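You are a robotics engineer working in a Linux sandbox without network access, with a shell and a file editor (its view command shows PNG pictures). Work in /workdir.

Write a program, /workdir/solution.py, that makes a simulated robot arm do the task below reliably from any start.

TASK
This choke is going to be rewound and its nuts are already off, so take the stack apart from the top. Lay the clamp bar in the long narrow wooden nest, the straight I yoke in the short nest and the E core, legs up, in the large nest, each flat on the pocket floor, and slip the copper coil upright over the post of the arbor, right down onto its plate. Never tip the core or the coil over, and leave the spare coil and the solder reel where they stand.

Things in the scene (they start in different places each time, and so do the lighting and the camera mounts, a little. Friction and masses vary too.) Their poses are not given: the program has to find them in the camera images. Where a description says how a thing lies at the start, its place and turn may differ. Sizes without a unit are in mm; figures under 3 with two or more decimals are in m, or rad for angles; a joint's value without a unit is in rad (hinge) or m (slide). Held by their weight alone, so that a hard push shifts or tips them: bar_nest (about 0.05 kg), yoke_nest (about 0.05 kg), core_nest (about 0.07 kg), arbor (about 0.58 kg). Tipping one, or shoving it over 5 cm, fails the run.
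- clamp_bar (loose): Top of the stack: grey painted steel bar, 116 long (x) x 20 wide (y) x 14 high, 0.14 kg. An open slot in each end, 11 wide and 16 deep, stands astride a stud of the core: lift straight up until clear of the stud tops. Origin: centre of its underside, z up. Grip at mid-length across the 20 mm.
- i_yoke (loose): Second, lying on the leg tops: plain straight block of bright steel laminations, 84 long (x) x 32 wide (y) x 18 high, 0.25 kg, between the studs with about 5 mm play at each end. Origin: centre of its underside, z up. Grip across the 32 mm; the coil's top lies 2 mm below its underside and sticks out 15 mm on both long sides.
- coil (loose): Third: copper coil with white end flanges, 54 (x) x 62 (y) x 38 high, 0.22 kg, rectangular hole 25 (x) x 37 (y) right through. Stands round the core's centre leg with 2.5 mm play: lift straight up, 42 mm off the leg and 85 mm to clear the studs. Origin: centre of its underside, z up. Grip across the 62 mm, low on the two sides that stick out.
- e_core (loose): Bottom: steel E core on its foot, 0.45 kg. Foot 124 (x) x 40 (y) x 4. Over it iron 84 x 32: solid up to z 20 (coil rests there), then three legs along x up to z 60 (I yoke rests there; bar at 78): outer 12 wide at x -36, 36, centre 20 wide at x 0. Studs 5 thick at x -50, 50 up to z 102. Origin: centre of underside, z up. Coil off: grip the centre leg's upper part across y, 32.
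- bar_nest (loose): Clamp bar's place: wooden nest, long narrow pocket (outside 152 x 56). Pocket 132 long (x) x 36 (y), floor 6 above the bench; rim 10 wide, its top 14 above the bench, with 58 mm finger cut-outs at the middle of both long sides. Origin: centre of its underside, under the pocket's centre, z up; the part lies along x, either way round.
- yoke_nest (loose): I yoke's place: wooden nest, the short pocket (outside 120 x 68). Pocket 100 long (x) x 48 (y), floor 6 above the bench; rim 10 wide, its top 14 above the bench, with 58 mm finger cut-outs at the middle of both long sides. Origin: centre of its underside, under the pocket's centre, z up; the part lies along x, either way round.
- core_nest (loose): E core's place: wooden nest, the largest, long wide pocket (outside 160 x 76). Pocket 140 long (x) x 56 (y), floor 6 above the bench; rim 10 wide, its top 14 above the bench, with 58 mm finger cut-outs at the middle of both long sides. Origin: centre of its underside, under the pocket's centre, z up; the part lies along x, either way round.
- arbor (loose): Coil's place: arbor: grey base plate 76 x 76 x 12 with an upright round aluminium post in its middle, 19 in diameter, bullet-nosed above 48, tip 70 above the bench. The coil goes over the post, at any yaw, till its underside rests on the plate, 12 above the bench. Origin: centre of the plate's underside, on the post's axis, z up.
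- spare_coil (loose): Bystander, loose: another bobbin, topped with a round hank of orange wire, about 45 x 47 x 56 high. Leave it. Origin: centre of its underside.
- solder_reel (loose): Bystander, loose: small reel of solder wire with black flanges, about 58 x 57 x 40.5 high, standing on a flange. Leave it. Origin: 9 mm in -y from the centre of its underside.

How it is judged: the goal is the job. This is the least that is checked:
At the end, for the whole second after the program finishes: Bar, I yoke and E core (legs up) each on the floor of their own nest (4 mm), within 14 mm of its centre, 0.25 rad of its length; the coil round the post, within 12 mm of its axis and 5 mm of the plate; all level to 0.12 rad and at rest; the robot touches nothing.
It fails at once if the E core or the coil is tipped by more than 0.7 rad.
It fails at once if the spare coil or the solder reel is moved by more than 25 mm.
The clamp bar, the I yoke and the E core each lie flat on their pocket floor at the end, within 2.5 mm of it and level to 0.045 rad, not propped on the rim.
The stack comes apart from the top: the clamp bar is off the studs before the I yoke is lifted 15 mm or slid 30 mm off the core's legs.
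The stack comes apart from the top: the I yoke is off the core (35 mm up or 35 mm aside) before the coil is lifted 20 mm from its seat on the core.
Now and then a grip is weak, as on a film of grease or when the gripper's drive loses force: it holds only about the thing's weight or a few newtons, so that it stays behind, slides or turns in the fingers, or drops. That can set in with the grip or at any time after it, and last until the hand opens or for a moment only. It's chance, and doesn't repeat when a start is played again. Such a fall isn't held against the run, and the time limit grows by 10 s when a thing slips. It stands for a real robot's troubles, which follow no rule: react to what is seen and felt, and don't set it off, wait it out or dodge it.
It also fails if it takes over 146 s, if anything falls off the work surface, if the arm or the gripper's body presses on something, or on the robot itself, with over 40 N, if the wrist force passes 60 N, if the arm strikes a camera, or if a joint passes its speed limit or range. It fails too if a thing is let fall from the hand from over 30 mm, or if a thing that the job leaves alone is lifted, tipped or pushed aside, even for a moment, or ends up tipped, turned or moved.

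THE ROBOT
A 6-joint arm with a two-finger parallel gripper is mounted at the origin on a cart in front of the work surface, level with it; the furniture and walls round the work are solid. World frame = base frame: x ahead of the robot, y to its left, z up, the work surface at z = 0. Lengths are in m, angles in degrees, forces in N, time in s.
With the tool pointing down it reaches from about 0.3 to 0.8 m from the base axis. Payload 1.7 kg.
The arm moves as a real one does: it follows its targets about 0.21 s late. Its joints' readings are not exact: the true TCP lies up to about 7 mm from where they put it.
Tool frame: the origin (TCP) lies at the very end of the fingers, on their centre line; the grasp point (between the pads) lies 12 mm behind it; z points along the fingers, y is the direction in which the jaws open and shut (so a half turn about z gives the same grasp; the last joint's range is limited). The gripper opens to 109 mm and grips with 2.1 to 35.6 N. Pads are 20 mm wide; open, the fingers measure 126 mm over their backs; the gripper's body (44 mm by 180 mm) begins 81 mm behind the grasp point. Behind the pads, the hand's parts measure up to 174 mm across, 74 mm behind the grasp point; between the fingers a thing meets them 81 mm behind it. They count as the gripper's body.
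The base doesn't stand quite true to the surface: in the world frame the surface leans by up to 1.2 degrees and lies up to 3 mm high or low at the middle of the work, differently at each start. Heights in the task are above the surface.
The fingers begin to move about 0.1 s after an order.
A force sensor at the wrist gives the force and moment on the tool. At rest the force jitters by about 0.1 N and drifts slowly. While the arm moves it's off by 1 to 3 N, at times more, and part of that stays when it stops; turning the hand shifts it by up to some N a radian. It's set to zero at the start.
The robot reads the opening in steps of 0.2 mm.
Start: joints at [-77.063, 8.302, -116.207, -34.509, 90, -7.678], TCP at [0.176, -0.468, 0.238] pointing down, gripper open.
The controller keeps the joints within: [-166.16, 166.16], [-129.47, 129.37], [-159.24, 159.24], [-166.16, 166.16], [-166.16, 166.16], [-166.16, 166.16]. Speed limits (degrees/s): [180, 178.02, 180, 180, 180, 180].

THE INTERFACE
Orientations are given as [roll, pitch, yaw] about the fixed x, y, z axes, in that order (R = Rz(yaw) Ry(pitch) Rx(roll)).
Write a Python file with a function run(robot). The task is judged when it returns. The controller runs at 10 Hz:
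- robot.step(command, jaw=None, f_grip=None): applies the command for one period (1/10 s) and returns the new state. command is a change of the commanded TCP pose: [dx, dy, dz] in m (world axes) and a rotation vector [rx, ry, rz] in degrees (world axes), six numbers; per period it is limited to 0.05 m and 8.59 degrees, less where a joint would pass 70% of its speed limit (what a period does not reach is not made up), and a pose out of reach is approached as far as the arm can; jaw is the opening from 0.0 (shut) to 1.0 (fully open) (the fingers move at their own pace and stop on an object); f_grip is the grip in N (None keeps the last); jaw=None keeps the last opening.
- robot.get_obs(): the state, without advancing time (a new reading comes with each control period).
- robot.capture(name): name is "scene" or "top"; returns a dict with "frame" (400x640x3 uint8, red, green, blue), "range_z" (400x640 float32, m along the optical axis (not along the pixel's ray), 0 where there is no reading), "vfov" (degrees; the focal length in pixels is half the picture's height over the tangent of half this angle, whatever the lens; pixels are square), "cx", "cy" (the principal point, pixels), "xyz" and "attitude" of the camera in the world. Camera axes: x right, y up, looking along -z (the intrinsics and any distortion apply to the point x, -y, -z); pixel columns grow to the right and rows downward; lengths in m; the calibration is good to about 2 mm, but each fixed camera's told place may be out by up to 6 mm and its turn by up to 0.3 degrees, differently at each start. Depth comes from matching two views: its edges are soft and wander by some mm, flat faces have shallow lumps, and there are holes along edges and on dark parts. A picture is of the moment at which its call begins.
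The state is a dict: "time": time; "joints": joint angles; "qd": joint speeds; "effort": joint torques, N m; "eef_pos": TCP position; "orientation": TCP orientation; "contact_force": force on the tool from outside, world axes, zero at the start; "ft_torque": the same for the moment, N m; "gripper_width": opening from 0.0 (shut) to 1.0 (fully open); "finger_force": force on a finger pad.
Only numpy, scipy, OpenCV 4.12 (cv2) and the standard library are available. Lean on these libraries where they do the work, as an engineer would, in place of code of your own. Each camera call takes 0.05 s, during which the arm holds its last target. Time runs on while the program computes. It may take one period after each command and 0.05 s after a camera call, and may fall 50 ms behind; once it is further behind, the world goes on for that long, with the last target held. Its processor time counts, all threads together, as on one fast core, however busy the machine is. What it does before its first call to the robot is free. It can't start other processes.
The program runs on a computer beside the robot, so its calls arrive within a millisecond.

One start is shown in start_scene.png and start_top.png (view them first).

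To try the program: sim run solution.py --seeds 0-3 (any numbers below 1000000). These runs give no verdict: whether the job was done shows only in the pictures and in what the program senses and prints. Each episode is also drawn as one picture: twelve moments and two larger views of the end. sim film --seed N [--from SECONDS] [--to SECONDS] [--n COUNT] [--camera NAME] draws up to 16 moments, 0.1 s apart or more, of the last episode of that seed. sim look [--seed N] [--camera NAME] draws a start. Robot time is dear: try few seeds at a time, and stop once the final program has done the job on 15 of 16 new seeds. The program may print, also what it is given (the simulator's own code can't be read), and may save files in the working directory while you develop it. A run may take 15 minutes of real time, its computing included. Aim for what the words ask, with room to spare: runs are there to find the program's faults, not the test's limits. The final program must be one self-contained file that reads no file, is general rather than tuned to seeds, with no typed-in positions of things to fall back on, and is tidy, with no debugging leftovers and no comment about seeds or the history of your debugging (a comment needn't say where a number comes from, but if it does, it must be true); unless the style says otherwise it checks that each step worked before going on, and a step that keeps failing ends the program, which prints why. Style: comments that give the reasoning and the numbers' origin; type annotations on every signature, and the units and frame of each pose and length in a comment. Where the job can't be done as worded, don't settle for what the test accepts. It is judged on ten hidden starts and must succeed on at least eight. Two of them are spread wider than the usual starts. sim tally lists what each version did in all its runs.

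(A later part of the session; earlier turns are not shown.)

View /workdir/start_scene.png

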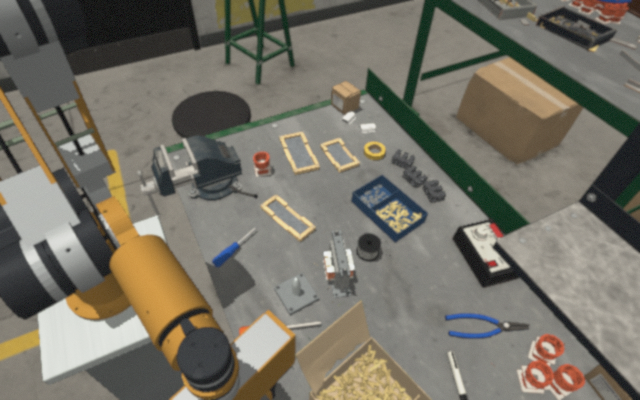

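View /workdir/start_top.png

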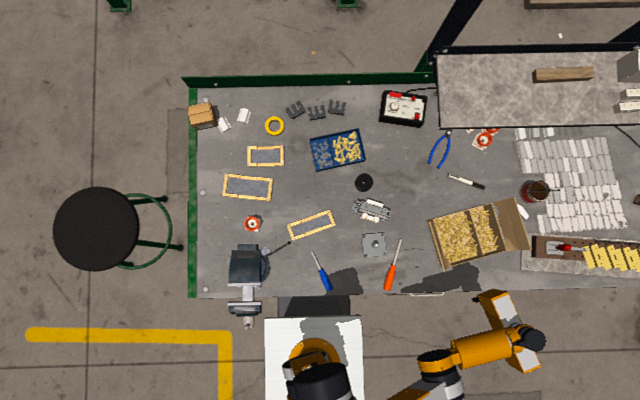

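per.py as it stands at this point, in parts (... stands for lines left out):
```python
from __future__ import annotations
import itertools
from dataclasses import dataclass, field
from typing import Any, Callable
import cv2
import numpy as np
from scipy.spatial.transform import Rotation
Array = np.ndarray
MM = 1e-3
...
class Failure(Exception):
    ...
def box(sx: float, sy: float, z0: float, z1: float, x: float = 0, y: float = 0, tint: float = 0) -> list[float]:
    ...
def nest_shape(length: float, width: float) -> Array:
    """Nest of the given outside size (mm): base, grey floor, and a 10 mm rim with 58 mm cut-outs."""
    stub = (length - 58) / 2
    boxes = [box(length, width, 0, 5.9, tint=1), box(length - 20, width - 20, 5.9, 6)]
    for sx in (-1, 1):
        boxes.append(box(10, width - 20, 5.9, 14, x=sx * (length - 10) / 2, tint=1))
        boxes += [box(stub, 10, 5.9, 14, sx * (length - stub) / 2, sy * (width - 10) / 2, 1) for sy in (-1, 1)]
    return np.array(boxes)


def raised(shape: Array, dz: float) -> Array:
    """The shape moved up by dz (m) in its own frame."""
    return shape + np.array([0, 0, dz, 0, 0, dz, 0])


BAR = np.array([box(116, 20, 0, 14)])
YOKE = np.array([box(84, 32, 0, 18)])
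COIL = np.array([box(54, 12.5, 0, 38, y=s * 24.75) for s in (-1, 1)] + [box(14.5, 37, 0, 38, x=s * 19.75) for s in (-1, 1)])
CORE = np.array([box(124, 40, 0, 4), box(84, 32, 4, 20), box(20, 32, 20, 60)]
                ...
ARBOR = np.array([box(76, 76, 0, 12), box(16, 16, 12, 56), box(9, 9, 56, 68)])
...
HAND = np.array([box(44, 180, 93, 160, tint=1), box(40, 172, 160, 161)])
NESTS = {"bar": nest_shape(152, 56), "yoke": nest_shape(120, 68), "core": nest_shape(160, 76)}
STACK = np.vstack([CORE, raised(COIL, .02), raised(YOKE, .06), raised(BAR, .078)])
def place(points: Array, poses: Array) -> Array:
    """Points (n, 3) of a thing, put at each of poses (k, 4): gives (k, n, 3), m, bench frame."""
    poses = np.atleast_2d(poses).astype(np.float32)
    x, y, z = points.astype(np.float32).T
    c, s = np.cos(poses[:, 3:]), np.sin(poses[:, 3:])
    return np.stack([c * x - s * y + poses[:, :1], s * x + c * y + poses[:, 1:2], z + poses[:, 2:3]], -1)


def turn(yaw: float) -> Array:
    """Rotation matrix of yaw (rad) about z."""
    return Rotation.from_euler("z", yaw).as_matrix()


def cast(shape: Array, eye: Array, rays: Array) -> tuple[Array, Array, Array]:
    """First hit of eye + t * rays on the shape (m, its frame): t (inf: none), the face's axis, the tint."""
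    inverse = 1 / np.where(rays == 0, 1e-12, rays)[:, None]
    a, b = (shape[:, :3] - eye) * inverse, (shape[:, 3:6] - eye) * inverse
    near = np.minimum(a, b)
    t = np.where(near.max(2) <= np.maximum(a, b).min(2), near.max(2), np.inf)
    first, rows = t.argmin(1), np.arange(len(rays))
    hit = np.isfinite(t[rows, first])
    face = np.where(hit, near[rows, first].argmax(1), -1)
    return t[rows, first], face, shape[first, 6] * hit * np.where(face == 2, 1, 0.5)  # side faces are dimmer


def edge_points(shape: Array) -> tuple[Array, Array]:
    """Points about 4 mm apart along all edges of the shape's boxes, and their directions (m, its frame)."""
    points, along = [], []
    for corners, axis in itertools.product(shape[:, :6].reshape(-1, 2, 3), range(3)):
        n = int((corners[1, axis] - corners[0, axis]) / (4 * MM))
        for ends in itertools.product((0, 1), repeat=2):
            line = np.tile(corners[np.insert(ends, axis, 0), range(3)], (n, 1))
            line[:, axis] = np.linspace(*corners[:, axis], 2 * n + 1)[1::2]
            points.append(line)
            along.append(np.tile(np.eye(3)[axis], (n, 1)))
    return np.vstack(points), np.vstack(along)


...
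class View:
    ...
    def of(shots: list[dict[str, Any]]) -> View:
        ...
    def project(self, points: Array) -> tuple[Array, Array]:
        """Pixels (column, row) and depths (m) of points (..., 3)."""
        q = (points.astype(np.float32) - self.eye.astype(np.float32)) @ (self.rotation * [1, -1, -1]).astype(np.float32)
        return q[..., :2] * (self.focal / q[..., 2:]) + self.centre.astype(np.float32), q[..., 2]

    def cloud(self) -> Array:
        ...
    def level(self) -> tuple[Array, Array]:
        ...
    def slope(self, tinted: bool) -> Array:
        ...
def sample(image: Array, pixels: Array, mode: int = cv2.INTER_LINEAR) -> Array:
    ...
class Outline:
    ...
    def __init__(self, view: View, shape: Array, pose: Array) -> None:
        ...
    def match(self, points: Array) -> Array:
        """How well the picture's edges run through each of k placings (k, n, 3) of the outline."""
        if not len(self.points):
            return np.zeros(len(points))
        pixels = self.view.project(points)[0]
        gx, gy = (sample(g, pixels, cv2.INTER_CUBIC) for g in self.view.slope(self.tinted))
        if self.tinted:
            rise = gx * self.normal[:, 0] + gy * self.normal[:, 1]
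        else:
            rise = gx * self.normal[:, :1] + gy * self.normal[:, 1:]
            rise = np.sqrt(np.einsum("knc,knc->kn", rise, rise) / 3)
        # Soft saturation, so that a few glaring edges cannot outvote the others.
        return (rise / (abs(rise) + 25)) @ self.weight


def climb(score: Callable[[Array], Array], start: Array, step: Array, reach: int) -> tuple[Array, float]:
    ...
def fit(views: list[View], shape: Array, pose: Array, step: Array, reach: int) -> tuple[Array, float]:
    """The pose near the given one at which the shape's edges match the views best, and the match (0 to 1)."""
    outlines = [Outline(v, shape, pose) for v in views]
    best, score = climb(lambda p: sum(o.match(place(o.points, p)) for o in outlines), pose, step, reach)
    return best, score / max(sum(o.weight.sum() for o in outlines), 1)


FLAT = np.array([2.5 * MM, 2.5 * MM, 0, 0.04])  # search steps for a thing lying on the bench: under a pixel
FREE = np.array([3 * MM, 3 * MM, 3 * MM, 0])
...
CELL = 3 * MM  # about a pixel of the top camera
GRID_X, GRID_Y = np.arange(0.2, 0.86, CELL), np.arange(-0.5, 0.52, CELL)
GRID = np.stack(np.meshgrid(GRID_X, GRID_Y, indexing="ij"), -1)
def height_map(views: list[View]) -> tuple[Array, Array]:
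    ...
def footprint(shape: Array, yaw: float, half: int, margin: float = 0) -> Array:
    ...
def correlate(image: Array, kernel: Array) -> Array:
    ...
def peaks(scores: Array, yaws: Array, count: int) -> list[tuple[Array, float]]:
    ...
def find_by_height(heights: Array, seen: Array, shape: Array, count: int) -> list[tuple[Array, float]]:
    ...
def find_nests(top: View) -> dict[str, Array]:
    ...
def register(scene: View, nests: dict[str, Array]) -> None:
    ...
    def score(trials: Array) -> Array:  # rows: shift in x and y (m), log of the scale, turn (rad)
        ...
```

```bash
cd /workdir; cat > solution.py <<'E'
"""Take the choke apart from the top and put each part in its place.

The cameras' and the arm's errors together exceed the play in the nests, so nothing is placed by dead
reckoning. Both cameras are brought into one frame; the things are found by fitting their drawn shapes to the
edges in the pictures; and before each descent the hand itself is found in the same way, so that only
differences within the same pictures count. Last millimetres are done by feel. After each part the arm steps
aside and looks where it lies; a part that is not in its place is picked up again from there.

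Frames and units: m, rad, N and s unless marked. "Bench frame": the world frame as the top camera tells it,
tilted and shifted so that the bench is z = 0. A pose is [x, y, z, yaw] in the bench frame, of a thing's
origin or of the TCP (tool pointing along the bench's normal, yaw that of the tool's x).
"""
from __future__ import annotations

import itertools
from dataclasses import dataclass, field, replace
from typing import Any, Callable

import cv2
import numpy as np
from scipy import fft, ndimage
from scipy.spatial.transform import Rotation

Array = np.ndarray
MM = 1e-3
cv2.setNumThreads(1)  # all threads' time counts, so more of them gain nothing


class Failure(Exception):
    """The job cannot go on; the message says why."""


class Mishap(Exception):
    """A step went wrong in a way that a fresh look and another try may mend."""


# ------------------------------------------------------------------------------------------------ shapes
def box(sx: float, sy: float, z0: float, z1: float, x: float = 0, y: float = 0, tint: float = 0) -> list[float]:
    """Box of sx by sy round (x, y), from z0 to z1, in mm in the thing's frame; gives two corners (m) and tint.

    tint is 1 for wood and orange paint, which are redder than the bench. A shape is an array of boxes.
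    """
    return [(x - sx / 2) * MM, (y - sy / 2) * MM, z0 * MM, (x + sx / 2) * MM, (y + sy / 2) * MM, z1 * MM, tint]


def nest_shape(length: float, width: float) -> Array:
    """Nest of the given outside size (mm): base, grey floor, and a 10 mm rim with 58 mm cut-outs."""
    stub = (length - 58) / 2
    boxes = [box(length, width, 0, 5.9, tint=1), box(length - 20, width - 20, 5.9, 6)]
    for sx in (-1, 1):
        boxes.append(box(10, width - 20, 5.9, 14, x=sx * (length - 10) / 2, tint=1))
        boxes += [box(stub, 10, 5.9, 14, sx * (length - stub) / 2, sy * (width - 10) / 2, 1) for sy in (-1, 1)]
    return np.array(boxes)


def raised(shape: Array, dz: float) -> Array:
    """The shape moved up by dz (m) in its own frame."""
    return shape + np.array([0, 0, dz, 0, 0, dz, 0])


@dataclass(frozen=True)
class Part:
    """A part of the stack and the holder that it goes to. Lengths in m, heights along the part's z."""
    name: str
    shape: Array
    holder: Array
    mass: float    # kg
    width: float   # between the pads
    seat: float    # its underside above the core's, in the stack
    grip: float    # the TCP above its underside
    floor: float   # its underside above the bench, in its holder

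    @property
    def size(self) -> Array:
        """Half length, half width and height, m."""
        return self.shape[:, 3:6].max(0)


# Sizes are the task's. The arbor's round post is drawn as two square ones; its four bolts, and the hand's
# height and white lid, are as measured in the pictures. The hand's frame is the TCP's, with z up.
ARBOR = np.array([box(76, 76, 0, 12), box(16, 16, 12, 56), box(9, 9, 56, 68)]
                 + [box(7, 7, 12, 13.5, a * 30, b * 30) for a in (-1, 1) for b in (-1, 1)])
HAND = np.array([box(46, 180, 93, 177, tint=1), box(38, 169, 177, 177.5)])
# Bar and yoke are gripped as deep as leaves 3 mm under the finger tips; coil and core with the pads' centre
# (12 mm above the TCP) at or above their centre of mass, so that they hang upright.
BAR = Part("clamp bar", np.array([box(116, 20, 0, 14)]), nest_shape(152, 56), 0.14, 0.020, 0.078, 0.003, 0.006)
YOKE = Part("I yoke", np.array([box(84, 32, 0, 18)]), nest_shape(120, 68), 0.25, 0.032, 0.060, 0.003, 0.006)
COIL = Part("coil", np.array([box(54, 12.5, 0, 38, y=s * 24.75) for s in (-1, 1)]
                             + [box(14.5, 37, 0, 38, x=s * 19.75) for s in (-1, 1)]),
            ARBOR, 0.22, 0.062, 0.020, 0.007, 0.012)
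CORE = Part("E core", np.array([box(124, 40, 0, 4), box(84, 32, 4, 20), box(20, 32, 20, 60)]
                               + [box(12, 32, 20, 60, x=s * 36) for s in (-1, 1)]
                               + [box(5, 5, 4, 102, x=s * 50) for s in (-1, 1)]),
            nest_shape(160, 76), 0.45, 0.032, 0.0, 0.032, 0.006)
PARTS = [BAR, YOKE, COIL, CORE]  # from the top
STUD_TOP, LEG_TOP, POST_TOP = 0.102, 0.060, 0.070  # m above the bench
BODY_ABOVE_TCP = 0.086  # m: the hand's wide parts begin 74 mm behind the grasp point


def stack_shape(parts: list[Part]) -> Array:
    """The given parts in their seats, in the core's frame."""
    return np.vstack([raised(part.shape, part.seat) for part in parts])


def place(points: Array, poses: Array) -> Array:
    """Points (n, 3) of a thing, put at each of poses (k, 4): gives (k, n, 3), m, bench frame."""
    poses = np.atleast_2d(poses).astype(np.float32)
    x, y, z = points.astype(np.float32).T
    c, s = np.cos(poses[:, 3:]), np.sin(poses[:, 3:])
    return np.stack([c * x - s * y + poses[:, :1], s * x + c * y + poses[:, 1:2], z + poses[:, 2:3]], -1)


def turn(yaw: float) -> Array:
    """Rotation matrix of yaw (rad) about z."""
    c, s = np.cos(yaw), np.sin(yaw)
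    return np.array([[c, -s, 0], [s, c, 0], [0, 0, 1]])


def at_height(pose: Array, z: float) -> Array:
    """The pose with its height set to z (m, bench frame)."""
    return np.array([pose[0], pose[1], z, pose[3]])


def cast(shape: Array, eye: Array, rays: Array) -> tuple[Array, Array, Array]:
    """First hit of eye + t * rays on the shape (m, its frame): t (inf: none), the face's axis, the tint."""
    inverse = 1 / np.where(rays == 0, 1e-12, rays)[:, None]
    a, b = (shape[:, :3] - eye) * inverse, (shape[:, 3:6] - eye) * inverse
    near = np.minimum(a, b)
    t = np.where(near.max(2) <= np.maximum(a, b).min(2), near.max(2), np.inf)
    first, rows = t.argmin(1), np.arange(len(rays))
    hit = np.isfinite(t[rows, first])
    face = np.where(hit, near[rows, first].argmax(1), -1)
    return t[rows, first], face, shape[first, 6] * hit * np.where(face == 2, 1, 0.5)  # side faces are dimmer


def edge_points(shape: Array) -> tuple[Array, Array]:
    """Points about 4 mm apart along all edges of the shape's boxes, and their directions (m, its frame)."""
    points, along = [], []
    for corners, axis in itertools.product(shape[:, :6].reshape(-1, 2, 3), range(3)):
        n = int((corners[1, axis] - corners[0, axis]) / (4 * MM))
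        for ends in itertools.product((0, 1), repeat=2):
            line = np.tile(corners[np.insert(ends, axis, 0), range(3)], (n, 1))
            line[:, axis] = np.linspace(*corners[:, axis], 2 * n + 1)[1::2]
            points.append(line)
            along.append(np.tile(np.eye(3)[axis], (n, 1)))
    return np.vstack(points), np.vstack(along)


# ----------------------------------------------------------------------------------------------- cameras
@dataclass
class View:
    """A picture with depth, and its camera: in the world frame until levelled, then in the bench frame."""
    colour: Array
    depth: Array     # m along the optical axis, 0 where unknown
    focal: float     # pixels
    centre: Array    # pixels
    rotation: Array  # columns: the camera's axes
    eye: Array       # m
    scale: float = 1.0  # factor on the depth as captured
    slopes: dict[bool, list[Array]] = field(default_factory=dict)

    @staticmethod
    def capture(robot: Any, name: str, count: int, like: View | None = None) -> View:
        """The mean of count captures; the camera's pose is that of like, or else as told."""
        shots = [robot.capture(name) for _ in range(count)]
        colour = np.mean([s["frame"] for s in shots], 0, dtype=np.float32)
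        depths = np.stack([s["range_z"] for s in shots])
        depth = depths.sum(0) / np.maximum((depths > 0).sum(0, dtype=np.float32), 1)
        if like is not None:
            return replace(like, colour=colour, depth=depth * like.scale, slopes={})
        told = shots[0]
        return View(colour, depth, float(len(depth) / 2 / np.tan(np.radians(told["vfov"] / 2))),
                    np.array([told["cx"], told["cy"]]),
                    Rotation.from_euler("xyz", told["attitude"], degrees=True).as_matrix(), np.array(told["xyz"]))

    def project(self, points: Array) -> tuple[Array, Array]:
        """Pixels (column, row) and depths (m) of points (..., 3)."""
        axes = (self.rotation * [1, -1, -1]).astype(np.float32)
        q = (points.astype(np.float32) - self.eye.astype(np.float32)) @ axes
        return q[..., :2] * (self.focal / q[..., 2:]) + self.centre.astype(np.float32), q[..., 2]

    def rays(self, rows: Array, cols: Array) -> Array:
        """Directions (n, 3) of the pixels' rays, per m of depth."""
        x, y = (cols - self.centre[0]) / self.focal, (self.centre[1] - rows) / self.focal
        return (np.outer(self.rotation[:, 0], x) + np.outer(self.rotation[:, 1], y) - self.rotation[:, 2:]).T

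    def cloud(self, mask: Array | bool = True) -> Array:
        """The points (n, 3; m) that the depth picture shows within mask."""
        rows, cols = np.nonzero((self.depth > 0) & (self.depth < 1.7) & mask)  # farther off is only the floor
        return self.rays(rows, cols) * self.depth[rows, cols, None] + self.eye

    def level(self) -> tuple[Array, Array]:
        """Fit the bench's plane and make it z = 0; gives that frame's axes and origin (m) in the world frame."""
        p = self.cloud()
        p = p[(p[:, 0] > 0.25) & (p[:, 0] < 0.8) & (abs(p[:, 1]) < 0.4) & (abs(p[:, 2]) < 0.03)]
        design, keep = np.c_[p[:, :2], np.ones(len(p))], np.ones(len(p), bool)
        for limit in (10, 6, 4, 4, 4, 4):  # mm: narrows down to twice the depth noise
            plane = np.linalg.lstsq(design[keep], p[keep, 2], rcond=None)[0]
            keep = abs(design @ plane - p[:, 2]) < limit * MM
        axes = Rotation.from_rotvec([plane[1], -plane[0], 0]).as_matrix()
        origin = np.array([0, 0, plane[2]])
        self.rotation, self.eye = axes.T @ self.rotation, axes.T @ (self.eye - origin)
        return axes, origin

    def slope(self, tinted: bool) -> list[Array]:
        """Gradients along columns and rows, grey levels per pixel: of red minus blue if tinted, else per colour."""
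        if tinted not in self.slopes:
            image = self.colour[..., 0] - self.colour[..., 2] if tinted else self.colour
            slopes = [cv2.Scharr(image, cv2.CV_32F, *d, scale=1 / 32) for d in ((1, 0), (0, 1))]
            if not tinted:  # the nests' bright yellow rims must not attract the outline of a grey part
                yellow = self.colour[..., 1] - self.colour[..., 2]
                wood = cv2.dilate((yellow > np.median(yellow[::8, ::8]) + 30).astype(np.uint8), np.ones((3, 3)))
                for slope in slopes:
                    slope[wood > 0] *= 0.1
            self.slopes[tinted] = slopes
        return self.slopes[tinted]


class Outline:
    """The edges of a shape that a view shows if the shape is near pose."""

    def __init__(self, view: View, shape: Array, pose: Array) -> None:
        self.view, self.tinted = view, bool(shape[:, 6].any())
        points, along = edge_points(shape)
        eye = turn(pose[3]).T @ (view.eye - pose[:3])
        across = np.cross(points - eye, along)
        across *= 0.3 * MM / np.linalg.norm(across, axis=1, keepdims=True)
        # Look just past each side of the edge: it shows if it is in front and the two sides differ.
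        (t0, face0, tint0), (t1, face1, tint1) = (cast(shape, eye, points + s * across - eye) for s in (-1, 1))
        t0, t1 = np.minimum(t0, 2), np.minimum(t1, 2)
        differ = tint0 != tint1 if self.tinted else (face0 != face1) | (abs(t0 - t1) > 0.004)
        pixels, depth = view.project(place(points, pose))
        seen = cv2.remap(view.depth, pixels, None, cv2.INTER_NEAREST)[0]
        hidden = (seen > 0) & (seen < depth[0] - 0.04)  # behind the arm or the clutter
        keep = differ & (abs(np.minimum(t0, t1) - 1) < 0.003) & ~hidden
        step = (view.project(place(points + 10 * MM * along, pose))[0] - pixels)[0]
        length = np.linalg.norm(step, axis=1) + 1e-9
        normal = step[:, ::-1] * [1, -1] / length[:, None]
        weight = np.minimum(length / 2.5, 1)  # an edge seen end-on covers few pixels and counts for as little
        if self.tinted:  # the normal points to the redder side
            side = (normal * (view.project(place(points + across, pose))[0] - pixels)[0]).sum(1)
            normal *= np.sign(side * (tint1 - tint0))[:, None]
            weight *= abs(tint1 - tint0)
        self.points, self.normal, self.weight = points[keep], normal[keep].astype(np.float32), weight[keep]

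    def match(self, points: Array) -> Array:
        """How well the picture's edges run through each of k placings (k, n, 3; m) of the outline."""
        if not len(self.points):
            return np.zeros(len(points))
        pixels = self.view.project(points)[0]
        gx, gy = (cv2.remap(slope, pixels, None, cv2.INTER_CUBIC) for slope in self.view.slope(self.tinted))
        if self.tinted:
            rise = gx * self.normal[:, 0] + gy * self.normal[:, 1]
        else:
            rise = gx * self.normal[:, :1] + gy * self.normal[:, 1:]
            rise = np.sqrt(np.einsum("knc,knc->kn", rise, rise) / 3)
        return (rise / (abs(rise) + 25)) @ self.weight  # saturates, so that glaring edges cannot outvote the rest


# Search steps for a pose, each under a pixel's worth: of a thing at a known height, and of the hand.
FLAT = np.array([2.5 * MM, 2.5 * MM, 0, 0.04])
SHIFT = np.array([3 * MM, 3 * MM, 3 * MM, 0])


def climb(score: Callable[[Array], Array], start: Array, step: Array, reach: int) -> tuple[Array, float]:
    """Maximise score on a grid of +-reach steps round start, then on finer ones. A step of 0 fixes that value."""
    best = np.array(start, float)
    for scale in (1, 0.5, 0.5, 0.25, 0.25, 0.125, 0.0625):
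        ranges = [range(-reach, reach + 1) if s else [0] for s in step]
        trials = best + np.array(list(itertools.product(*ranges))) * step * scale
        scores = score(trials)
        best, reach = trials[scores.argmax()], 1
    return best, float(scores.max())


def fit(views: list[View], shape: Array, pose: Array, step: Array, reach: int) -> tuple[Array, float]:
    """The pose near the given one at which the shape's edges match the views best, and the match (0 to 1)."""
    outlines = [Outline(view, shape, pose) for view in views]
    best, score = climb(lambda poses: sum(o.match(place(o.points, poses)) for o in outlines), pose, step, reach)
    return best, score / max(sum(o.weight.sum() for o in outlines), 1)


def height_error(views: list[View], shape: Array, pose: Array) -> Array:
    """By how much (m) the depth pictures show the shape's surface higher than it would be at pose, per pixel."""
    errors = []
    for view in views:
        pixels = view.project(place(shape[:, :6].reshape(-1, 3), pose))[0][0]
        low, high = pixels.min(0).astype(int) - 20, pixels.max(0).astype(int) + 20
        rows, cols = np.mgrid[max(low[1], 0):min(high[1], len(view.depth)),
                              max(low[0], 0):min(high[0], view.depth.shape[1])]
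        rays, axes = view.rays(rows.ravel(), cols.ravel()), turn(pose[3])
        depth = cast(shape, axes.T @ (view.eye - pose[:3]), rays @ axes)[0]
        inner = ndimage.binary_erosion(np.isfinite(depth).reshape(rows.shape), iterations=2).ravel()  # edges are soft
        seen = view.depth[rows, cols].ravel()
        keep = inner & (seen > 0) & (seen > depth - 0.06)  # nearer still is something in front
        errors.append((seen[keep] - depth[keep]) * rays[keep, 2])
    return np.concatenate(errors)


def register(scene: View, nests: list[tuple[Array, Array]]) -> None:
    """Shift, turn and scale the levelled scene camera until it sees the nests (shape, pose) where they are."""
    outlines = [Outline(scene, shape, pose) for shape, pose in nests]
    pivot = np.mean([pose[:3] for _, pose in nests], 0)
    points = [place(o.points, pose)[0] - pivot for o, (_, pose) in zip(outlines, nests)]

    def score(trials: Array) -> Array:
        """Rows: shift in x and y (m), log of the scale, turn (rad), all about the pivot."""
        grow = np.exp(trials[:, 2])[:, None, None]
        return sum(o.match(place(p, trials * [1, 1, 0, 1]) * grow + pivot) for o, p in zip(outlines, points))

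    best = climb(score, np.zeros(4), np.array([3 * MM, 3 * MM, 0, 0]), 8)[0]  # each camera may be 13 mm out
    best = climb(score, best, np.array([MM, MM, 0.004, 0.005]), 1)[0]
    scene.scale, back = float(np.exp(-best[2])), turn(-best[3])
    scene.rotation, scene.depth = back @ scene.rotation, scene.depth * scene.scale
    scene.eye = back @ ((scene.eye - pivot) * scene.scale - [*best[:2], 0]) + pivot


# ------------------------------------------------------------------------------------- maps of the bench
CELL = 3 * MM  # about a pixel of the top camera
GRID = np.stack(np.meshgrid(np.arange(0.2, 0.86, CELL), np.arange(-0.56, 0.56, CELL), indexing="ij"), -1)  # m
HALF = 34  # cells from the middle of a template to its edge: covers the largest nest
PADDED = (270, 432)  # room for GRID and HALF, in sizes that transform fast


def cells_of(xy: Array) -> tuple[Array, Array]:
    """Indices of the cells of GRID nearest to xy (..., 2; m, bench frame)."""
    cells = np.clip(np.rint((xy - GRID[0, 0]) / CELL).astype(int), 0, np.array(GRID.shape[:2]) - 1)
    return cells[..., 0], cells[..., 1]


def height_map(views: list[View]) -> tuple[Array, Array]:
    """Height (m) of each cell of GRID, and whether a camera saw it. The parked hand is above what is kept."""
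    top = np.full(GRID.shape[:2], -1, np.float32)
    p = np.vstack([view.cloud() for view in views])
    p = p[((p[:, :2] > GRID[0, 0]) & (p[:, :2] < GRID[-1, -1])).all(1) & (p[:, 2] > -0.02) & (p[:, 2] < 0.2)]
    np.maximum.at(top, cells_of(p[:, :2]), p[:, 2].astype(np.float32))
    return np.maximum(top, 0), top > -1


def footprint(shape: Array, yaw: float, margin: float = 0) -> Array:
    """Template of the heights (m) of the shape, widened by margin (m) and turned by yaw."""
    u, v = np.mgrid[-HALF:HALF + 1, -HALF:HALF + 1] * CELL
    x, y = np.cos(yaw) * u + np.sin(yaw) * v, np.cos(yaw) * v - np.sin(yaw) * u
    x0, y0, _, x1, y1, z1, _ = shape.T[:, :, None, None]
    inside = (x >= x0 - margin) & (x <= x1 + margin) & (y >= y0 - margin) & (y <= y1 + margin)
    return (inside * z1).max(0).astype(np.float32)


def correlator(image: Array) -> Callable[[Array], Array]:
    """A function that correlates this map with a template; the map is transformed only once."""
    spectrum = fft.rfft2(image.astype(np.float32), PADDED)

    def correlate(template: Array) -> Array:
        full = fft.irfft2(spectrum * fft.rfft2(template[::-1, ::-1].astype(np.float32), PADDED), PADDED)
        return full[HALF:HALF + image.shape[0], HALF:HALF + image.shape[1]]
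    return correlate


def best_pose(scores: Array, yaws: Array) -> tuple[Array, float]:
    """The pose on the bench with the highest of scores (yaw, x, y), and that score."""
    k, i, j = np.unravel_index(scores.argmax(), scores.shape)
    return np.array([*GRID[i, j], 0, yaws[k]]), float(scores[k, i, j])


def find_nest(top: View, part: Part) -> Array:
    """Pose of the part's nest: a ring of its size that is redder than what is inside and round it."""
    pixels = top.project(np.dstack([GRID, np.full(GRID.shape[:2], 0.012)]))[0]
    colour = cv2.remap(top.colour, pixels, None, cv2.INTER_LINEAR)
    red = (colour[..., 0] - colour[..., 2]) / (colour[..., 0] + colour[..., 2] + 30)
    wood = correlator(np.clip((red - np.median(red)) / 0.12, 0, 1))
    yaws, scores = np.radians(np.arange(0, 180, 6)), []
    for yaw in yaws:
        around, outer, inner = (footprint(part.holder[:1], yaw, margin * MM) > 0 for margin in (9, 0, -10))
        rim, rest = outer & ~inner, inner | around & ~outer
        scores.append(wood(rim / rim.sum() - rest / rest.sum()))
    pose, score = best_pose(np.array(scores), yaws)
    if score < 0.5:  # a nest in plain view scores about 0.8
        raise Failure(f"the nest of the {part.name} is not to be seen")
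    return fit([top], part.holder, pose, FLAT, 2)[0]


def find_standing(views: list[View], heights: Array, seen: Array, shape: Array, name: str) -> Array:
    """Pose of a tall shape that stands on the bench within reach: by the height map, then by its edges."""
    def soften(height: Array) -> Array:
        """Tall things have the larger errors at their edges; the root evens that out."""
        return np.sqrt(height + 0.005) - 0.005 ** 0.5

    known, first, second = (correlator(seen * soften(heights) ** power) for power in (0, 1, 2))
    yaws, scores = np.radians(np.arange(0, 180, 10)), []
    for yaw in yaws:  # 1 - squared error / squared heights: 1 is a perfect match, 0 is bare bench
        model = soften(cv2.GaussianBlur(footprint(shape, yaw), (0, 0), 1))
        gain = 2 * first(model) - second(footprint(shape, yaw, 0.015) > 0)
        scores.append(gain / np.maximum(known(model ** 2), 0.7 * (model ** 2).sum()))
    tall = cv2.dilate(heights, np.ones((5, 5))) > 0.5 * shape[:, 5].max()
    pose, score = best_pose(np.where(tall & (np.linalg.norm(GRID, axis=2) < 0.84), scores, -1), yaws)
    if score < 0.5:  # the right thing scores 0.7 to 0.9
        raise Failure(f"the {name} is not to be seen")
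    return fit(views, shape, fit(views, shape, pose, FLAT, 3)[0], FLAT, 1)[0]


def new_lumps(views: list[View], before: list[View]) -> list[Array]:
    """Clouds (n, 3; m) of what stands up on the bench now and did not before, the largest first."""
    clouds = []
    for now, old in zip(views, before):
        nearer = np.where((now.depth > 0) & (old.depth > 0), old.depth - now.depth, 0).astype(np.float32)
        mask = (cv2.medianBlur(nearer, 5) > 0.007).astype(np.uint8)  # half the height of the lowest part
        clouds.append(now.cloud(cv2.morphologyEx(mask, cv2.MORPH_OPEN, np.ones((3, 3))) > 0))
    p = np.vstack(clouds)
    p = p[((p[:, :2] > GRID[0, 0]) & (p[:, :2] < GRID[-1, -1])).all(1) & (p[:, 2] > 0.005) & (p[:, 2] < 0.15)]
    taken = np.zeros(GRID.shape[:2], bool)
    taken[cells_of(p[:, :2])] = True
    labels = ndimage.label(ndimage.binary_dilation(taken))[0][cells_of(p[:, :2])]
    lumps = [p[labels == label] for label in np.unique(labels)]
    return sorted((lump for lump in lumps if len(lump) > 80), key=len, reverse=True)


class Bench:
    """What the cameras know: the latest views and the poses of the things."""

    def __init__(self, robot: Any) -> None:
        self.robot = robot
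        self.views = top, scene = [View.capture(robot, name, 3) for name in ("top", "scene")]
        self.axes, self.origin = top.level()  # of the bench frame, in the world frame
        scene.level()
        self.holders = {part.name: find_nest(top, part) for part in (BAR, YOKE, CORE)}
        register(scene, [(part.holder, self.holders[part.name]) for part in (BAR, YOKE, CORE)])
        self.heights, seen = height_map(self.views)
        self.stack = find_standing(self.views, self.heights, seen, stack_shape(PARTS), "stack")
        self.holders[COIL.name] = find_standing(self.views, self.heights, seen, ARBOR, "arbor")

    def look(self, count: int) -> list[View]:
        """Fresh views from both cameras, each the mean of count captures."""
        return [View.capture(self.robot, name, count, like) for name, like in zip(("top", "scene"), self.views)]

    def survey(self) -> None:
        """Renew the views, the map and the nests' poses (a touch shifts a nest). The arm must be parked."""
        self.views = self.look(2)
        self.heights = height_map(self.views)[0]
        for part in (BAR, YOKE, CORE):
            pose, match = fit(self.views, part.holder, self.holders[part.name], FLAT, 1)
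            if match < 0.3:  # a nest that is where it is sought matches with about 0.5
                pose = find_nest(self.views[0], part)
            self.holders[part.name] = pose

    def in_stack(self, part: Part) -> Array:
        """The part's pose as the top of the stack, which may have been nudged."""
        self.stack = fit(self.views, stack_shape(PARTS[[p.name for p in PARTS].index(part.name):]),
                         self.stack, FLAT, 2)[0]
        return at_height(self.stack, part.seat)

    def locate(self, part: Part, before: list[View]) -> Array:
        """The part's pose after it has been handled; before shows the bench with the part still in the stack."""
        guesses = [at_height(self.holders[part.name], part.floor), at_height(self.stack, part.seat)]
        if part is not CORE:  # fallen back askew, it is caught on the studs or the legs
            guesses.append(at_height(self.stack, STUD_TOP if part is BAR else LEG_TOP))
        for lump in new_lumps(self.views, before)[:2]:
            top = np.percentile(lump[:, 2], 85)
            upper = lump[lump[:, 2] > top - 0.012, :2]
            axis = np.linalg.eigh(np.cov(upper.T))[1][:, 1]
            z = max(top - (LEG_TOP if part is CORE else part.size[2]), 0)
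            turns = np.radians(np.arange(0, 180, 20)) if part is COIL else [0]  # the coil is nearly square
            starts = [np.array([*upper.mean(0), z, np.arctan2(axis[1], axis[0]) + t]) for t in turns]
            guesses.append(max((fit(self.views, part.shape, s, FLAT, 4) for s in starts), key=lambda f: f[1])[0])
        found = []
        for guess in guesses:
            pose, match = fit(self.views, part.shape, guess, FLAT, 3)
            error = height_error(self.views, part.shape, pose)
            agree = np.mean(abs(error) < 0.007) if len(error) else 0
            print("   guess", np.round(pose * [1e3, 1e3, 1e3, 57.3], 1), round(match, 2), round(agree, 2), np.round(np.percentile(error, [20, 50, 80]) * 1e3, 1) if len(error) else None)  # DEV
            found.append((agree * match, agree, pose))
        score, agree, pose = max(found, key=lambda f: f[0])
        if agree < 0.4:
            raise Failure(f"the {part.name} is not to be seen upright anywhere")
        return pose

    def is_home(self, part: Part, pose: Array) -> bool:
        """Whether the part at pose is down in its holder."""
        holder = self.holders[part.name]
        if abs(pose[2] - part.floor) > 0.005:
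            return False
        if part is COIL:  # this near the axis and this low, the post can only be in the hole
            return bool(np.linalg.norm(pose[:2] - holder[:2]) < 0.012)
        corners = place(np.array(list(itertools.product((-1, 1), (-1, 1), [0]))) * part.size, pose)[0]
        play = part.holder[1, 3:5] - abs((corners - holder[:3]) @ turn(holder[3]))[:, :2].max(0)
        print("   play", np.round(play * 1e3, 1))  # DEV
        return bool(play.min() > 1.5 * MM)  # clear of the rim by more than the fit's error


def plan(heights: Array, start: Array, goal: Array, radius: float, below: float) -> Array:
    """Path of TCP poses (n, 4) from above start to above goal for a load that reaches radius (m) round the TCP
    and below (m) under it. It bends round tall things and stays low, so that a dropped part does little harm.
    """
    solid = cv2.morphologyEx(cv2.dilate(heights, np.ones((2, 2))), cv2.MORPH_OPEN, np.ones((3, 3)))  # no stray points
    load, body = (cv2.dilate(solid, cv2.getStructuringElement(cv2.MORPH_ELLIPSE, (2 * int(r / CELL) + 1,) * 2))
                  for r in (radius + 0.012, 0.105))
    lowest = np.maximum(load + below, body - BODY_ABOVE_TCP) + 0.022  # depth makes thin things some 15 mm too low
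    s = np.linspace(0, 1, 60)[:, None]
    line = start + s * (goal - start)
    chord = (goal - start)[:2]

    def bent(bulge: float) -> Array:
        """The line bulged sideways by this share of its length."""
        return line + 4 * s * (1 - s) * bulge * np.array([-chord[1], chord[0], 0, 0])

    def cost(path: Array) -> float:
        """Length (m), counted many times over tall things and outside the comfortable reach."""
        reach = np.linalg.norm(path[1:, :2], axis=1)
        toll = 1 + 4 * (load[cells_of(path[1:, :2])] > 0.035) + 50 * ((reach < 0.36) | (reach > 0.76))
        return float(np.linalg.norm(np.diff(path[:, :2], axis=0), axis=1) @ toll)

    path = min((bent(b) for b in (0, -0.1, 0.1, -0.2, 0.2, -0.3, 0.3, -0.4, 0.4)), key=cost)
    need = lowest[cells_of(path[:, :2])].astype(float)
    need[0], need[-1] = max(need[0], start[2]), max(need[-1], goal[2])
    apart = np.linalg.norm(path[:, None, :2] - path[None, :, :2], axis=2)
    ramps = (need - 0.7 * np.maximum(apart - 0.015, 0)).max(1)  # gentle slopes that the lagging arm can follow
    path[:, 2] = ndimage.uniform_filter1d(ramps, 3, mode="nearest")
    return path


# --------------------------------------------------------------------------------------------------- arm
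PERIOD = 0.1       # s
JAW_SPAN = 0.109   # m
GRIP_FORCE = 25.0  # N: over five times the core's weight, yet a part slides before the wrist is overloaded
FAST, CARRY, NEAR, CREEP = 0.35, 0.22, 0.08, 0.012  # m/s


class Arm:
    """Moves the TCP in the bench frame and watches the grip."""

    def __init__(self, robot: Any, bench: Bench) -> None:
        self.robot, self.bench = robot, bench
        self.state = robot.step(np.zeros(6))
        self.offset = np.zeros(4)  # where the cameras see the TCP less where the joints put it
        self.sighted = False
        self.held: Part | None = None
        tool = Rotation.from_euler("xyz", self.state["orientation"], degrees=True)
        self.target = self.pose  # the commanded pose
        square = Rotation.from_matrix(bench.axes @ turn(self.target[3]) @ np.diag([1, -1, -1]))
        self.state = robot.step(np.r_[0, 0, 0, (square * tool.inv()).as_rotvec(degrees=True)])
        self.parking = self.target.copy()  # the start, which is clear of both cameras' view

    @property
    def pose(self) -> Array:
        """The TCP's pose. Its yaw does not wrap: the last joint's range keeps it within half a turn of the first's."""
        axes, bearing = self.bench.axes, np.radians(self.state["joints"][0])
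        x = axes.T @ Rotation.from_euler("xyz", self.state["orientation"], degrees=True).apply([1, 0, 0])
        yaw = (np.arctan2(x[1], x[0]) - bearing + np.pi) % (2 * np.pi) - np.pi + bearing
        return np.r_[axes.T @ (self.state["eef_pos"] - self.bench.origin), yaw] + self.offset

    @property
    def force(self) -> Array:
        """Force on the tool, N, bench frame; biased, so only changes count."""
        return self.bench.axes.T @ self.state["contact_force"]

    @property
    def opening(self) -> float:
        """Between the pads, m."""
        return float(self.state["gripper_width"]) * JAW_SPAN

    def step(self, target: Array, opening: float | None = None, grip: float | None = None) -> None:
        """One period towards the target pose, with the jaws' opening (m) and grip (N) if given."""
        change, axes = target - self.target, self.bench.axes
        self.state = self.robot.step(np.r_[axes @ change[:3], axes[:, 2] * np.degrees(change[3])],
                                     jaw=None if opening is None else min(opening / JAW_SPAN, 1.0), f_grip=grip)
        self.target = np.array(target)
        if self.held and self.opening < 0.7 * self.held.width:
            name, self.held = self.held.name, None
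            raise Mishap(f"the {name} slipped out of the fingers")

    def rest(self, periods: int) -> Array:
        """Hold still; gives the mean force (N, bench frame)."""
        forces = []
        for _ in range(periods):
            self.step(self.target)
            forces.append(self.force)
        return np.mean(forces, 0)

    def settle(self) -> None:
        """Wait for the lagging arm to arrive."""
        for _ in range(12):
            if np.linalg.norm((self.pose - self.target) * [1, 1, 1, 0.1]) < 1.5 * MM:
                return
            self.rest(1)
        if np.linalg.norm((self.pose - self.target)[:3]) > 4 * MM:  # the controller has cut the command short
            self.target = self.pose

    def follow(self, path: Array, speed: float, limit: float = 15.0) -> None:
        """Go through the poses (n, 4) at up to speed (m/s); back off if the force changes by more than limit (N)."""
        path = np.vstack([self.target, path])
        # A radian of yaw counts as 0.2 m, which keeps the wrist well under its speed limit.
        gone = np.r_[0, np.cumsum(np.linalg.norm(np.diff(path, axis=0) * [1, 1, 1, 0.2], axis=1))]
        periods = int(max(1.5 * gone[-1] / speed, np.sqrt(6 * gone[-1] / 1.2)) / PERIOD) + 1  # up to 1.2 m/s^2
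        free = self.force
        for s in np.arange(1, periods + 1) / periods:
            self.step(np.array([np.interp(gone[-1] * s * s * (3 - 2 * s), gone, axis) for axis in path.T]))
            if np.linalg.norm(self.force - free) > limit:
                self.step(self.pose + [0, 0, 2 * MM, 0])
                raise Mishap("the hand ran into something")

    def move(self, goal: Array, speed: float, limit: float = 15.0) -> None:
        """Go straight to the pose."""
        self.follow(goal[None], speed, limit)

    def travel(self, goal: Array) -> None:
        """Go over the bench to the pose, or as near above it as is clear."""
        if self.held:
            path = plan(self.bench.heights, self.target, goal, float(np.hypot(*self.held.size[:2])), self.held.grip + 0.01)
        else:
            path = plan(self.bench.heights, self.target, goal, 0.063, 0.02)  # 126 mm over the open fingers
        if path[0, 2] > self.target[2] + 5 * MM:
            self.move(at_height(self.target, path[0, 2]), CARRY)
            self.rest(1)
        self.follow(path, CARRY if self.held else FAST)

    def facing(self, pose: Array) -> Array:
        """The pose, or the same grasp half a turn round: whichever is nearer and leaves the last joint room."""
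        yaws = pose[3] + np.pi * np.arange(-3, 4)
        yaws = yaws[abs(yaws - np.arctan2(pose[1], pose[0])) < np.radians(145)]  # range 166, shoulder offset 10
        return np.r_[pose[:3], yaws[abs(yaws - self.target[3]).argmin()]]

    def sight(self) -> None:
        """Find the hand in both cameras and correct the arm's idea of where it is."""
        self.settle()
        for reach in (3, 8) if self.sighted else (8, 8):  # steps of 3 mm; the errors add up to 20 mm
            self.state = self.robot.get_obs()
            believed = self.pose
            views = self.bench.look(1)
            seen, match = fit(views, HAND, fit(views, HAND, believed, SHIFT, reach)[0], SHIFT, 1)
            print("   sight", np.round(believed * [1e3, 1e3, 1e3, 57.3]), np.round((self.offset + seen - believed) * 1e3, 1), round(match, 2))  # DEV
            if match > 0.3:  # about 0.45 when locked on
                self.offset += seen - believed
                self.target += seen - believed
                self.sighted = True
                return
        raise Failure("the cameras do not find the hand")

    def jaws(self, opening: float, grip: float = GRIP_FORCE) -> None:
        """Order an opening (m) and wait until the fingers stop."""
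        self.step(self.target, opening, grip)
        for waited in range(20):
            last = self.opening
            self.rest(1)
            if waited > 1 and abs(self.opening - last) < 0.3 * MM:
                return

    def press(self, lowest: float, speed: float, free: Array, limit: float, give: bool = False) -> bool:
        """Go down to the height lowest (m) until the force has risen by limit (N) over free; True if it has.

        With give, the hand moves aside with any sideways force, so that a slope guides it.
        """
        for _ in range(int((self.target[2] - lowest) / (speed * PERIOD)) + 4):  # 4 periods more for the lag
            push = self.force - free
            if push[2] > limit:
                self.step(at_height(self.target, self.pose[2]))
                return True
            target = at_height(self.target, max(self.target[2] - speed * PERIOD, lowest))
            side = np.linalg.norm(push[:2])
            if give and side > 1.0:  # less is the sensor's own error
                target[:2] += push[:2] / side * min(0.3 * MM * side, 0.8 * MM)
            self.step(target)
        return False

    def park(self) -> None:
        """Go back to the start, out of the cameras' way."""
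        self.travel(self.parking + self.offset)
        self.rest(3)


# --------------------------------------------------------------------------------------------------- job
def pick(arm: Arm, part: Part, pose: Array) -> None:
    """Grip the part that lies at pose and lift it clear."""
    grasp = arm.facing(at_height(pose, pose[2] + part.grip))
    above = at_height(grasp, pose[2] + part.size[2] + 0.03)
    arm.step(arm.target, part.width + 0.03, GRIP_FORCE)
    arm.travel(above)
    arm.sight()
    arm.move(at_height(grasp, arm.target[2]), NEAR)
    arm.move(at_height(grasp, grasp[2] + 0.006), NEAR, limit=8)
    arm.settle()
    arm.press(grasp[2], 2 * CREEP, arm.rest(1), 3.0)
    empty = arm.rest(2)
    arm.jaws(0.0)
    print("   grip", round(arm.opening * 1e3, 1), round(arm.state["finger_force"], 1), np.round(arm.force - empty, 1), np.round((arm.pose - grasp) * 1e3, 1))  # DEV
    if abs(arm.opening - part.width) > 0.005:
        raise Mishap(f"the fingers stopped at {arm.opening / MM:.0f} mm, which is not the {part.name}")
    arm.held = part
    in_stack = part is not CORE and np.linalg.norm(pose[:2] - arm.bench.stack[:2]) < 0.03
    arm.move(arm.target + [0, 0, 0.008, 0], NEAR / 2)
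    arm.move(at_height(arm.target, (STUD_TOP + 0.012 if in_stack else pose[2] + 0.03) + part.grip), 1.5 * NEAR)
    arm.settle()
    weight = (empty - arm.rest(2))[2]
    print("   weight", round(weight, 2), round(part.mass * 9.81, 2))  # DEV


def free_yaw(arm: Arm, pose: Array) -> float:
    """The yaw nearest to the present one at which the hand has room at pose."""
    hand = np.array([[x, y, z] for x in (-0.03, 0, 0.03) for y in np.linspace(-0.1, 0.1, 21)
                     for z in [BODY_ABOVE_TCP if abs(y) > 0.06 else 0.02] if abs(y) > 0.035])
    poses = np.array([arm.facing(np.r_[pose[:3], arm.target[3] + t]) for t in np.radians(np.arange(-90, 90, 15))])
    points = place(hand, poses)
    room = (points[..., 2] - ndimage.median_filter(arm.bench.heights, 3)[cells_of(points[..., :2])]).min(1)
    return float(poses[(np.minimum(room, 0.015) - 0.003 * abs(poses[:, 3] - arm.target[3])).argmax(), 3])


def put(arm: Arm, part: Part) -> None:
    """Carry the held part to its holder, lower it until it bears, and let go."""
    goal = at_height(arm.bench.holders[part.name], part.floor + part.grip)
    if part is COIL:
        goal[3] = free_yaw(arm, goal)
    goal = arm.facing(goal)
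    entry = (POST_TOP if part is COIL else 0.014) + part.grip  # TCP height at which the post or the rim begins
    arm.travel(at_height(goal, entry + 0.03))
    arm.sight()
    arm.move(at_height(goal, min(arm.target[2], entry + 0.025)), NEAR)
    arm.settle()
    free = arm.rest(2)
    down = arm.press(goal[2] + 0.005, 2 * CREEP, free, 8.0, give=part is COIL)
    down = down or arm.press(goal[2] - 0.008, CREEP / 1.5, free, 3.0)
    print("   down", down, np.round((arm.pose - goal) * 1e3, 1), np.round(arm.force - free, 1))  # DEV
    if not down or arm.pose[2] > goal[2] + 0.025:
        raise Failure(f"the {part.name} does not come down on its holder")
    arm.held = None
    arm.jaws(part.width + 0.016)
    arm.move(arm.target + [0, 0, part.size[2] - part.grip + 0.015, 0], 2 * NEAR)


def transfer(arm: Arm, bench: Bench, part: Part) -> None:
    """Get the part from the stack into its holder, trying again from wherever it ends up."""
    before, pose = bench.views, bench.in_stack(part)
    for _ in range(4):
        print(part.name, np.round(pose * [1e3, 1e3, 1e3, 57.3], 1), round(arm.state["time"], 1))  # DEV
        try:
            pick(arm, part, pose)
            put(arm, part)
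        except Mishap as mishap:
            print(f"{arm.state['time']:.1f} s: {mishap}")
            if arm.held:
                raise Failure(f"{mishap} with the {part.name} in it") from mishap
            arm.jaws(part.width + 0.03)
        arm.park()
        bench.survey()
        pose = bench.locate(part, before)
        if bench.is_home(part, pose):
            print(f"{arm.state['time']:.1f} s: the {part.name} is in its place")
            return
    raise Failure(f"the {part.name} is not in its place after four tries")


def run(robot: Any) -> None:
    """Do the job, or print why it cannot be done."""
    try:
        bench = Bench(robot)
        arm = Arm(robot, bench)
        for part in PARTS:
            transfer(arm, bench, part)
    except (Failure, Mishap) as reason:
        print(f"Stopped: {reason}")
E
cat > wrap.txt <<'E'


_run = run
def run(robot):
    import pickle, os, traceback
    class W:
        def __init__(s): s.log=[]; s.shots=[]; s.t=0
        def step(s,c,jaw=None,f_grip=None):
            o=robot.step(c,jaw=jaw,f_grip=f_grip); s.log.append(dict(o,cmd=np.array(c),jaw=jaw)); s.t=o['time']; return o
        def get_obs(s): return robot.get_obs()
        def capture(s,n):
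            c=robot.capture(n); s.shots.append((s.t,n,c)); return c
    w=W()
    try: _run(w)
    except Exception: traceback.print_exc(file=__import__('sys').stdout)
    tag='%04d'%(int(abs(w.shots[0][2]['xyz'][0])*1e6)%10000); print('tag',tag)
    pickle.dump((w.log,w.shots),open(f'd/r{tag}.pkl','wb'))
E
cat solution.py wrap.txt > dev.py; time sim run dev.py --seeds 0-1
```

```text
seed 0: stopped at 83.38 s: the program stopped with an error, or used up its computing time (83.38 s, 1.68 s of it while the program computed)
  peaks (forces smoothed over 0.04 s; joint_speed as a share of its limit): {'wrist_N': 7.94, 'joint_speed': 0.4}
  printed:
    Traceback (most recent call last):
      File "/workdir/dev.py", line 774, in run
        pickle.dump((w.log,w.shots),open(f'd/r{tag}.pkl','wb'))
        ~~~~~~~~~~~^^^^^^^^^^^^^^^^^^^^^^^^^^^^^^^^^^^^^^^^^^^^
    OSError: [Errno 27] File too large
    clamp bar [ 597.6 -361.5   78.    58. ] 1.2
       sight [ 597. -362.  154. -122.] [ 1.3 -0.2  7.3  0. ] 0.4
       grip 19.9 25.0 [-0.1  0.3  0.5] [ 0.  -0.3  0.7 -0. ]
       weight 1.59 1.37
       sight [604. 286.  51. -82.] [ 4.1 -4.9  9.8  0. ] 0.35
       down True [1.  0.2 2.8 0.1] [-2.1 -0.5  7. ]
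       guess [605.6 284.6   6.   98.3] 0.33 0.86 [-5.9 -3.1 -0.8]
       guess [ 594.2 -351.2   78.    58.9] 0.28 0.01 [-43.1 -17.4 -15. ]
       guess [ 585.9 -353.1  102.    59.4] 0.26 0.0 [-80.6 -41.9 -39.1]
       guess [606.1 284.6   4.9  98.3] 0.34 0.91 [-5.  -2.   0.3]
       play [5.5 6. ]
    23.1 s: the clamp bar is in its place
    I yoke [ 597.6 -361.2   60.    57.9] 23.1
       sight [ 597. -362.  127. -122.] [ 1.5 -0.   7.1  0. ] 0.42
       grip 31.9 25.0 [ 0.1 -0.   1.5] [ 0.1 -0.3  0.6  0. ]
       weight 2.59 2.45
       sight [ 465. -163.   51. -109.] [ 2.6 -0.2  9.4  0. ] 0.44
       down True [ 1.1 -0.5  1.9  0.5] [-2.6  1.2 10.4]
       guess [ 464.2 -162.4    6.    71.4] 0.44 0.93 [-3.6 -1.2  1.9]
       guess [ 596.3 -357.2   60.    58.7] 0.32 0.01 [-27.8 -20.9 -18.8]
       guess [ 596.3 -357.2   60.    58.7] 0.32 0.01 [-27.8 -20.9 -18.8]
       guess [ 463.9 -162.7    7.3   71.4] 0.43 0.9 [-4.9 -2.4  0.7]
       play [7.7 7.2]
    40.1 s: the I yoke is in its place
    coil [ 597.1 -360.7   20.    57.9] 40.1
       sight [ 596. -361.  154. -122.] [ 1.5 -0.2  7.1  0. ] 0.42
       grip 62.0 25.0 [-0.   0.1  0.1] [-0.1  0.   0.4 -0.4]
       weight 2.11 2.16
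       sight [ 426.   64.  107. -107.] [ 4.9 -1.3 10.5  0. ] 0.43
       down True [ 0.9 -0.   4.7  0.1] [-1.6 -0.7  8.8]
       guess [426.1  65.9  12.   73.3] 0.54 0.74 [-5.3 -2.5  2.8]
       guess [ 602.6 -361.4   20.    58. ] 0.24 0.05 [-53.5 -30.2 -11. ]
       guess [ 590.4 -362.5   60.    60.4] 0.21 0.0 [-93.1 -70.3 -42.3]
       guess [ 426.5   66.4    9.4 -106. ] 0.53 0.8 [-3.6 -0.4  5.2]
    62.2 s: the coil is in its place
    E core [ 597.  -360.3    0.    57.9] 62.2
       sight [ 597. -360.  133. -122.] [ 1.3 -0.2  7.1  0. ] 0.43
       grip 31.9 25.0 [ 0.4 -0.2  1. ] [ 0.1 -0.1  0.6  0. ]
       weight 4.89 4.41
       sight [ 574.   52.   89. -108.] [ 3.4 -2.6  9.8  0. ] 0.37
       down True [ 1.2 -0.1  4.7  0.1] [-3.1  0.3 12.5]
       guess [572.   51.7   6.   70.9] 0.33 0.53 [-12.   -1.7   4.1]
       guess [ 594.3 -366.8    0.    55.1] 0.06 0.12 [-58.9 -39.1 -16.4]
       guess [572.9  52.7   0.   70.6] 0.33 0.48 [-7.3  2.1  9.9]
       play [6.1 6.3]
    83.2 s: the E core is in its place
    tag 2849
seed 1: stopped at 107.41 s: the program stopped with an error, or used up its computing time (107.41 s, 2.41 s of it while the program computed)
  peaks (forces smoothed over 0.04 s; joint_speed as a share of its limit): {'wrist_N': 10.31, 'joint_speed': 0.38}
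  printed:
    Traceback (most recent call last):
      File "/workdir/dev.py", line 774, in run
        pickle.dump((w.log,w.shots),open(f'd/r{tag}.pkl','wb'))
        ~~~~~~~~~~~^^^^^^^^^^^^^^^^^^^^^^^^^^^^^^^^^^^^^^^^^^^^
    OSError: [Errno 27] File too large
    clamp bar [ 583.4 -342.6   78.    80. ] 1.2
       sight [ 583. -343.  161. -100.] [-3.4  3.7 -3.9  0. ] 0.48
       grip 19.9 25.5 [ 0.5 -0.1  2.2] [ 0.5 -0.5  1.3  0.1]
       weight 1.73 1.37
       sight [449.  23.  49. -93.] [-3.4  5.2 -0.8  0. ] 0.42
       down True [ 0.9 -0.5  2.  -0. ] [-3.   0.3  9.2]
       guess [456.7  25.6   6.   87.4] 0.28 0.92 [-4.4 -0.6  1.2]
       guess [ 572.9 -330.8   78.    78.6] 0.28 0.0 [-39.4 -16.  -13.9]
       guess [ 592.8 -349.1  102.    76.3] 0.21 0.0 [-115.1 -109.7  -66. ]
       guess [457.6  25.    6.8  89.1] 0.28 0.89 [-5.1 -1.4  0.4]
       guess [ 576.4 -326.2   59.4   80. ] 0.3 0.74 [-23.    1.8   3.8]
       play [5.3 6.3]
    20.2 s: the clamp bar is in its place
    I yoke [ 583.7 -342.6   60.    78.9] 20.2
       sight [ 584. -343.  163. -101.] [-3.6  3.7 -3.9  0. ] 0.46
       grip 31.9 25.3 [0.2 0.1 0.7] [ 0.3 -0.5  1.   0. ]
       weight 3.04 2.45
       sight [666. 182.  49. -88.] [-2.6  3.9 -0.9  0. ] 0.35
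       down True [ 0.9 -0.1  2.3  0.1] [-1.5 -0.1  5.2]
       guess [673.3 184.    6.   90. ] 0.33 0.95 [-4.5 -2.4 -0.2]
       guess [ 580.9 -338.8   60.    77.4] 0.32 0.0 [-23.4 -21.1 -19.1]
       guess [ 580.9 -338.8   60.    77.4] 0.32 0.0 [-23.4 -21.1 -19.1]
       guess [673.6 184.    4.9  90.1] 0.33 0.98 [-3.4 -1.3  0.7]
       play [7.3 6. ]
    41.4 s: the I yoke is in its place
    coil [ 584.5 -341.5   20.    79. ] 41.4
       sight [ 584. -342.  162. -101.] [-3.6  3.7 -3.8  0. ] 0.47
       grip 62.0 25.0 [-0.1  0.1  0.3] [ 0.1 -0.4  0.9  0. ]
       weight 2.12 2.16
       sight [ 519. -145.  107. -101.] [-2.8  4.5 -2.4  0. ] 0.45
       down True [ 0.2 -0.5  0.9 -0. ] [-1.2  0.5  7. ]
       guess [ 516.8 -144.2   12.    78.6] 0.58 0.63 [-8.2 -3.   1.4]
       guess [ 592.8 -333.2   20.    68.3] 0.21 0.19 [-47.8 -24.5  -6.4]
       guess [ 584.5 -342.1   60.    73.7] 0.18 0.0 [-95.5 -72.5 -43.2]
       guess [ 517.3 -143.7    9.   258.5] 0.56 0.69 [-6.3 -0.4  3.4]
       guess [ 584.  -282.8   10.6  185.7] 0.25 0.15 [-35.2 -19.3   5.7]
    62.7 s: the coil is in its place
    E core [ 588.6 -334.6    0.    83.7] 62.7
       sight [ 589. -335.  163.  -96.] [-3.6  3.7 -3.6  0. ] 0.48
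       grip 32.1 24.7 [-0.4 -0.4 -0. ] [ 0.2 -0.5  1.1 -0. ]
       weight 4.76 4.41
       sight [475. 247.  98. -73.] [-1.9  4.5 -0.2  0. ] 0.37
       down True [ 1.  -0.1  7.3  0.3] [ 1.7 -2.2  8.7]
       guess [470.3 253.9   6.  102.4] 0.24 0.31 [-22.1  -7.3   4.3]
       guess [ 595.1 -339.6    0.    92. ] 0.06 0.13 [-58.8 -31.7 -11.5]
       guess [465.  274.1   0.  112.2] 0.28 0.58 [-0.4  4.2 10.2]
    E core [465.  274.1   0.  112.2] 85.3
       sight [465. 273. 133. -68.] [-1.7  4.7  0.   0. ] 0.38
       grip 31.9 25.0 [-0.  -1.  -0.6] [-0.  -0.5  0.8 -0.2]
       weight 5.05 4.41
       sight [474. 249. 135. -73.] [-1.3  4.7 -0.6  0. ] 0.38
       down True [ 0.3 -0.3 -6.4 -0. ] [-1.4  1.   5.6]
       guess [473.2 245.4   6.  107.4] 0.31 0.66 [-8.2 -1.4  3.3]
       guess [ 592.8 -326.6    0.    93.6] 0.07 0.15 [-59.3 -31.9 -10.5]
       guess [473.9 248.3   0.  107.7] 0.3 0.63 [-3.3  2.9  8.2]
       play [5.9 5.8]
    107.2 s: the E core is in its place
    tag 5000
seed 0 drawn, picture: /workdir/pics/film_7_0.png
seed 1 drawn, picture: /workdir/pics/film_7_1.png
2 run

real	2m27.982s
user	0m0.043s
sys	0m0.019s
```

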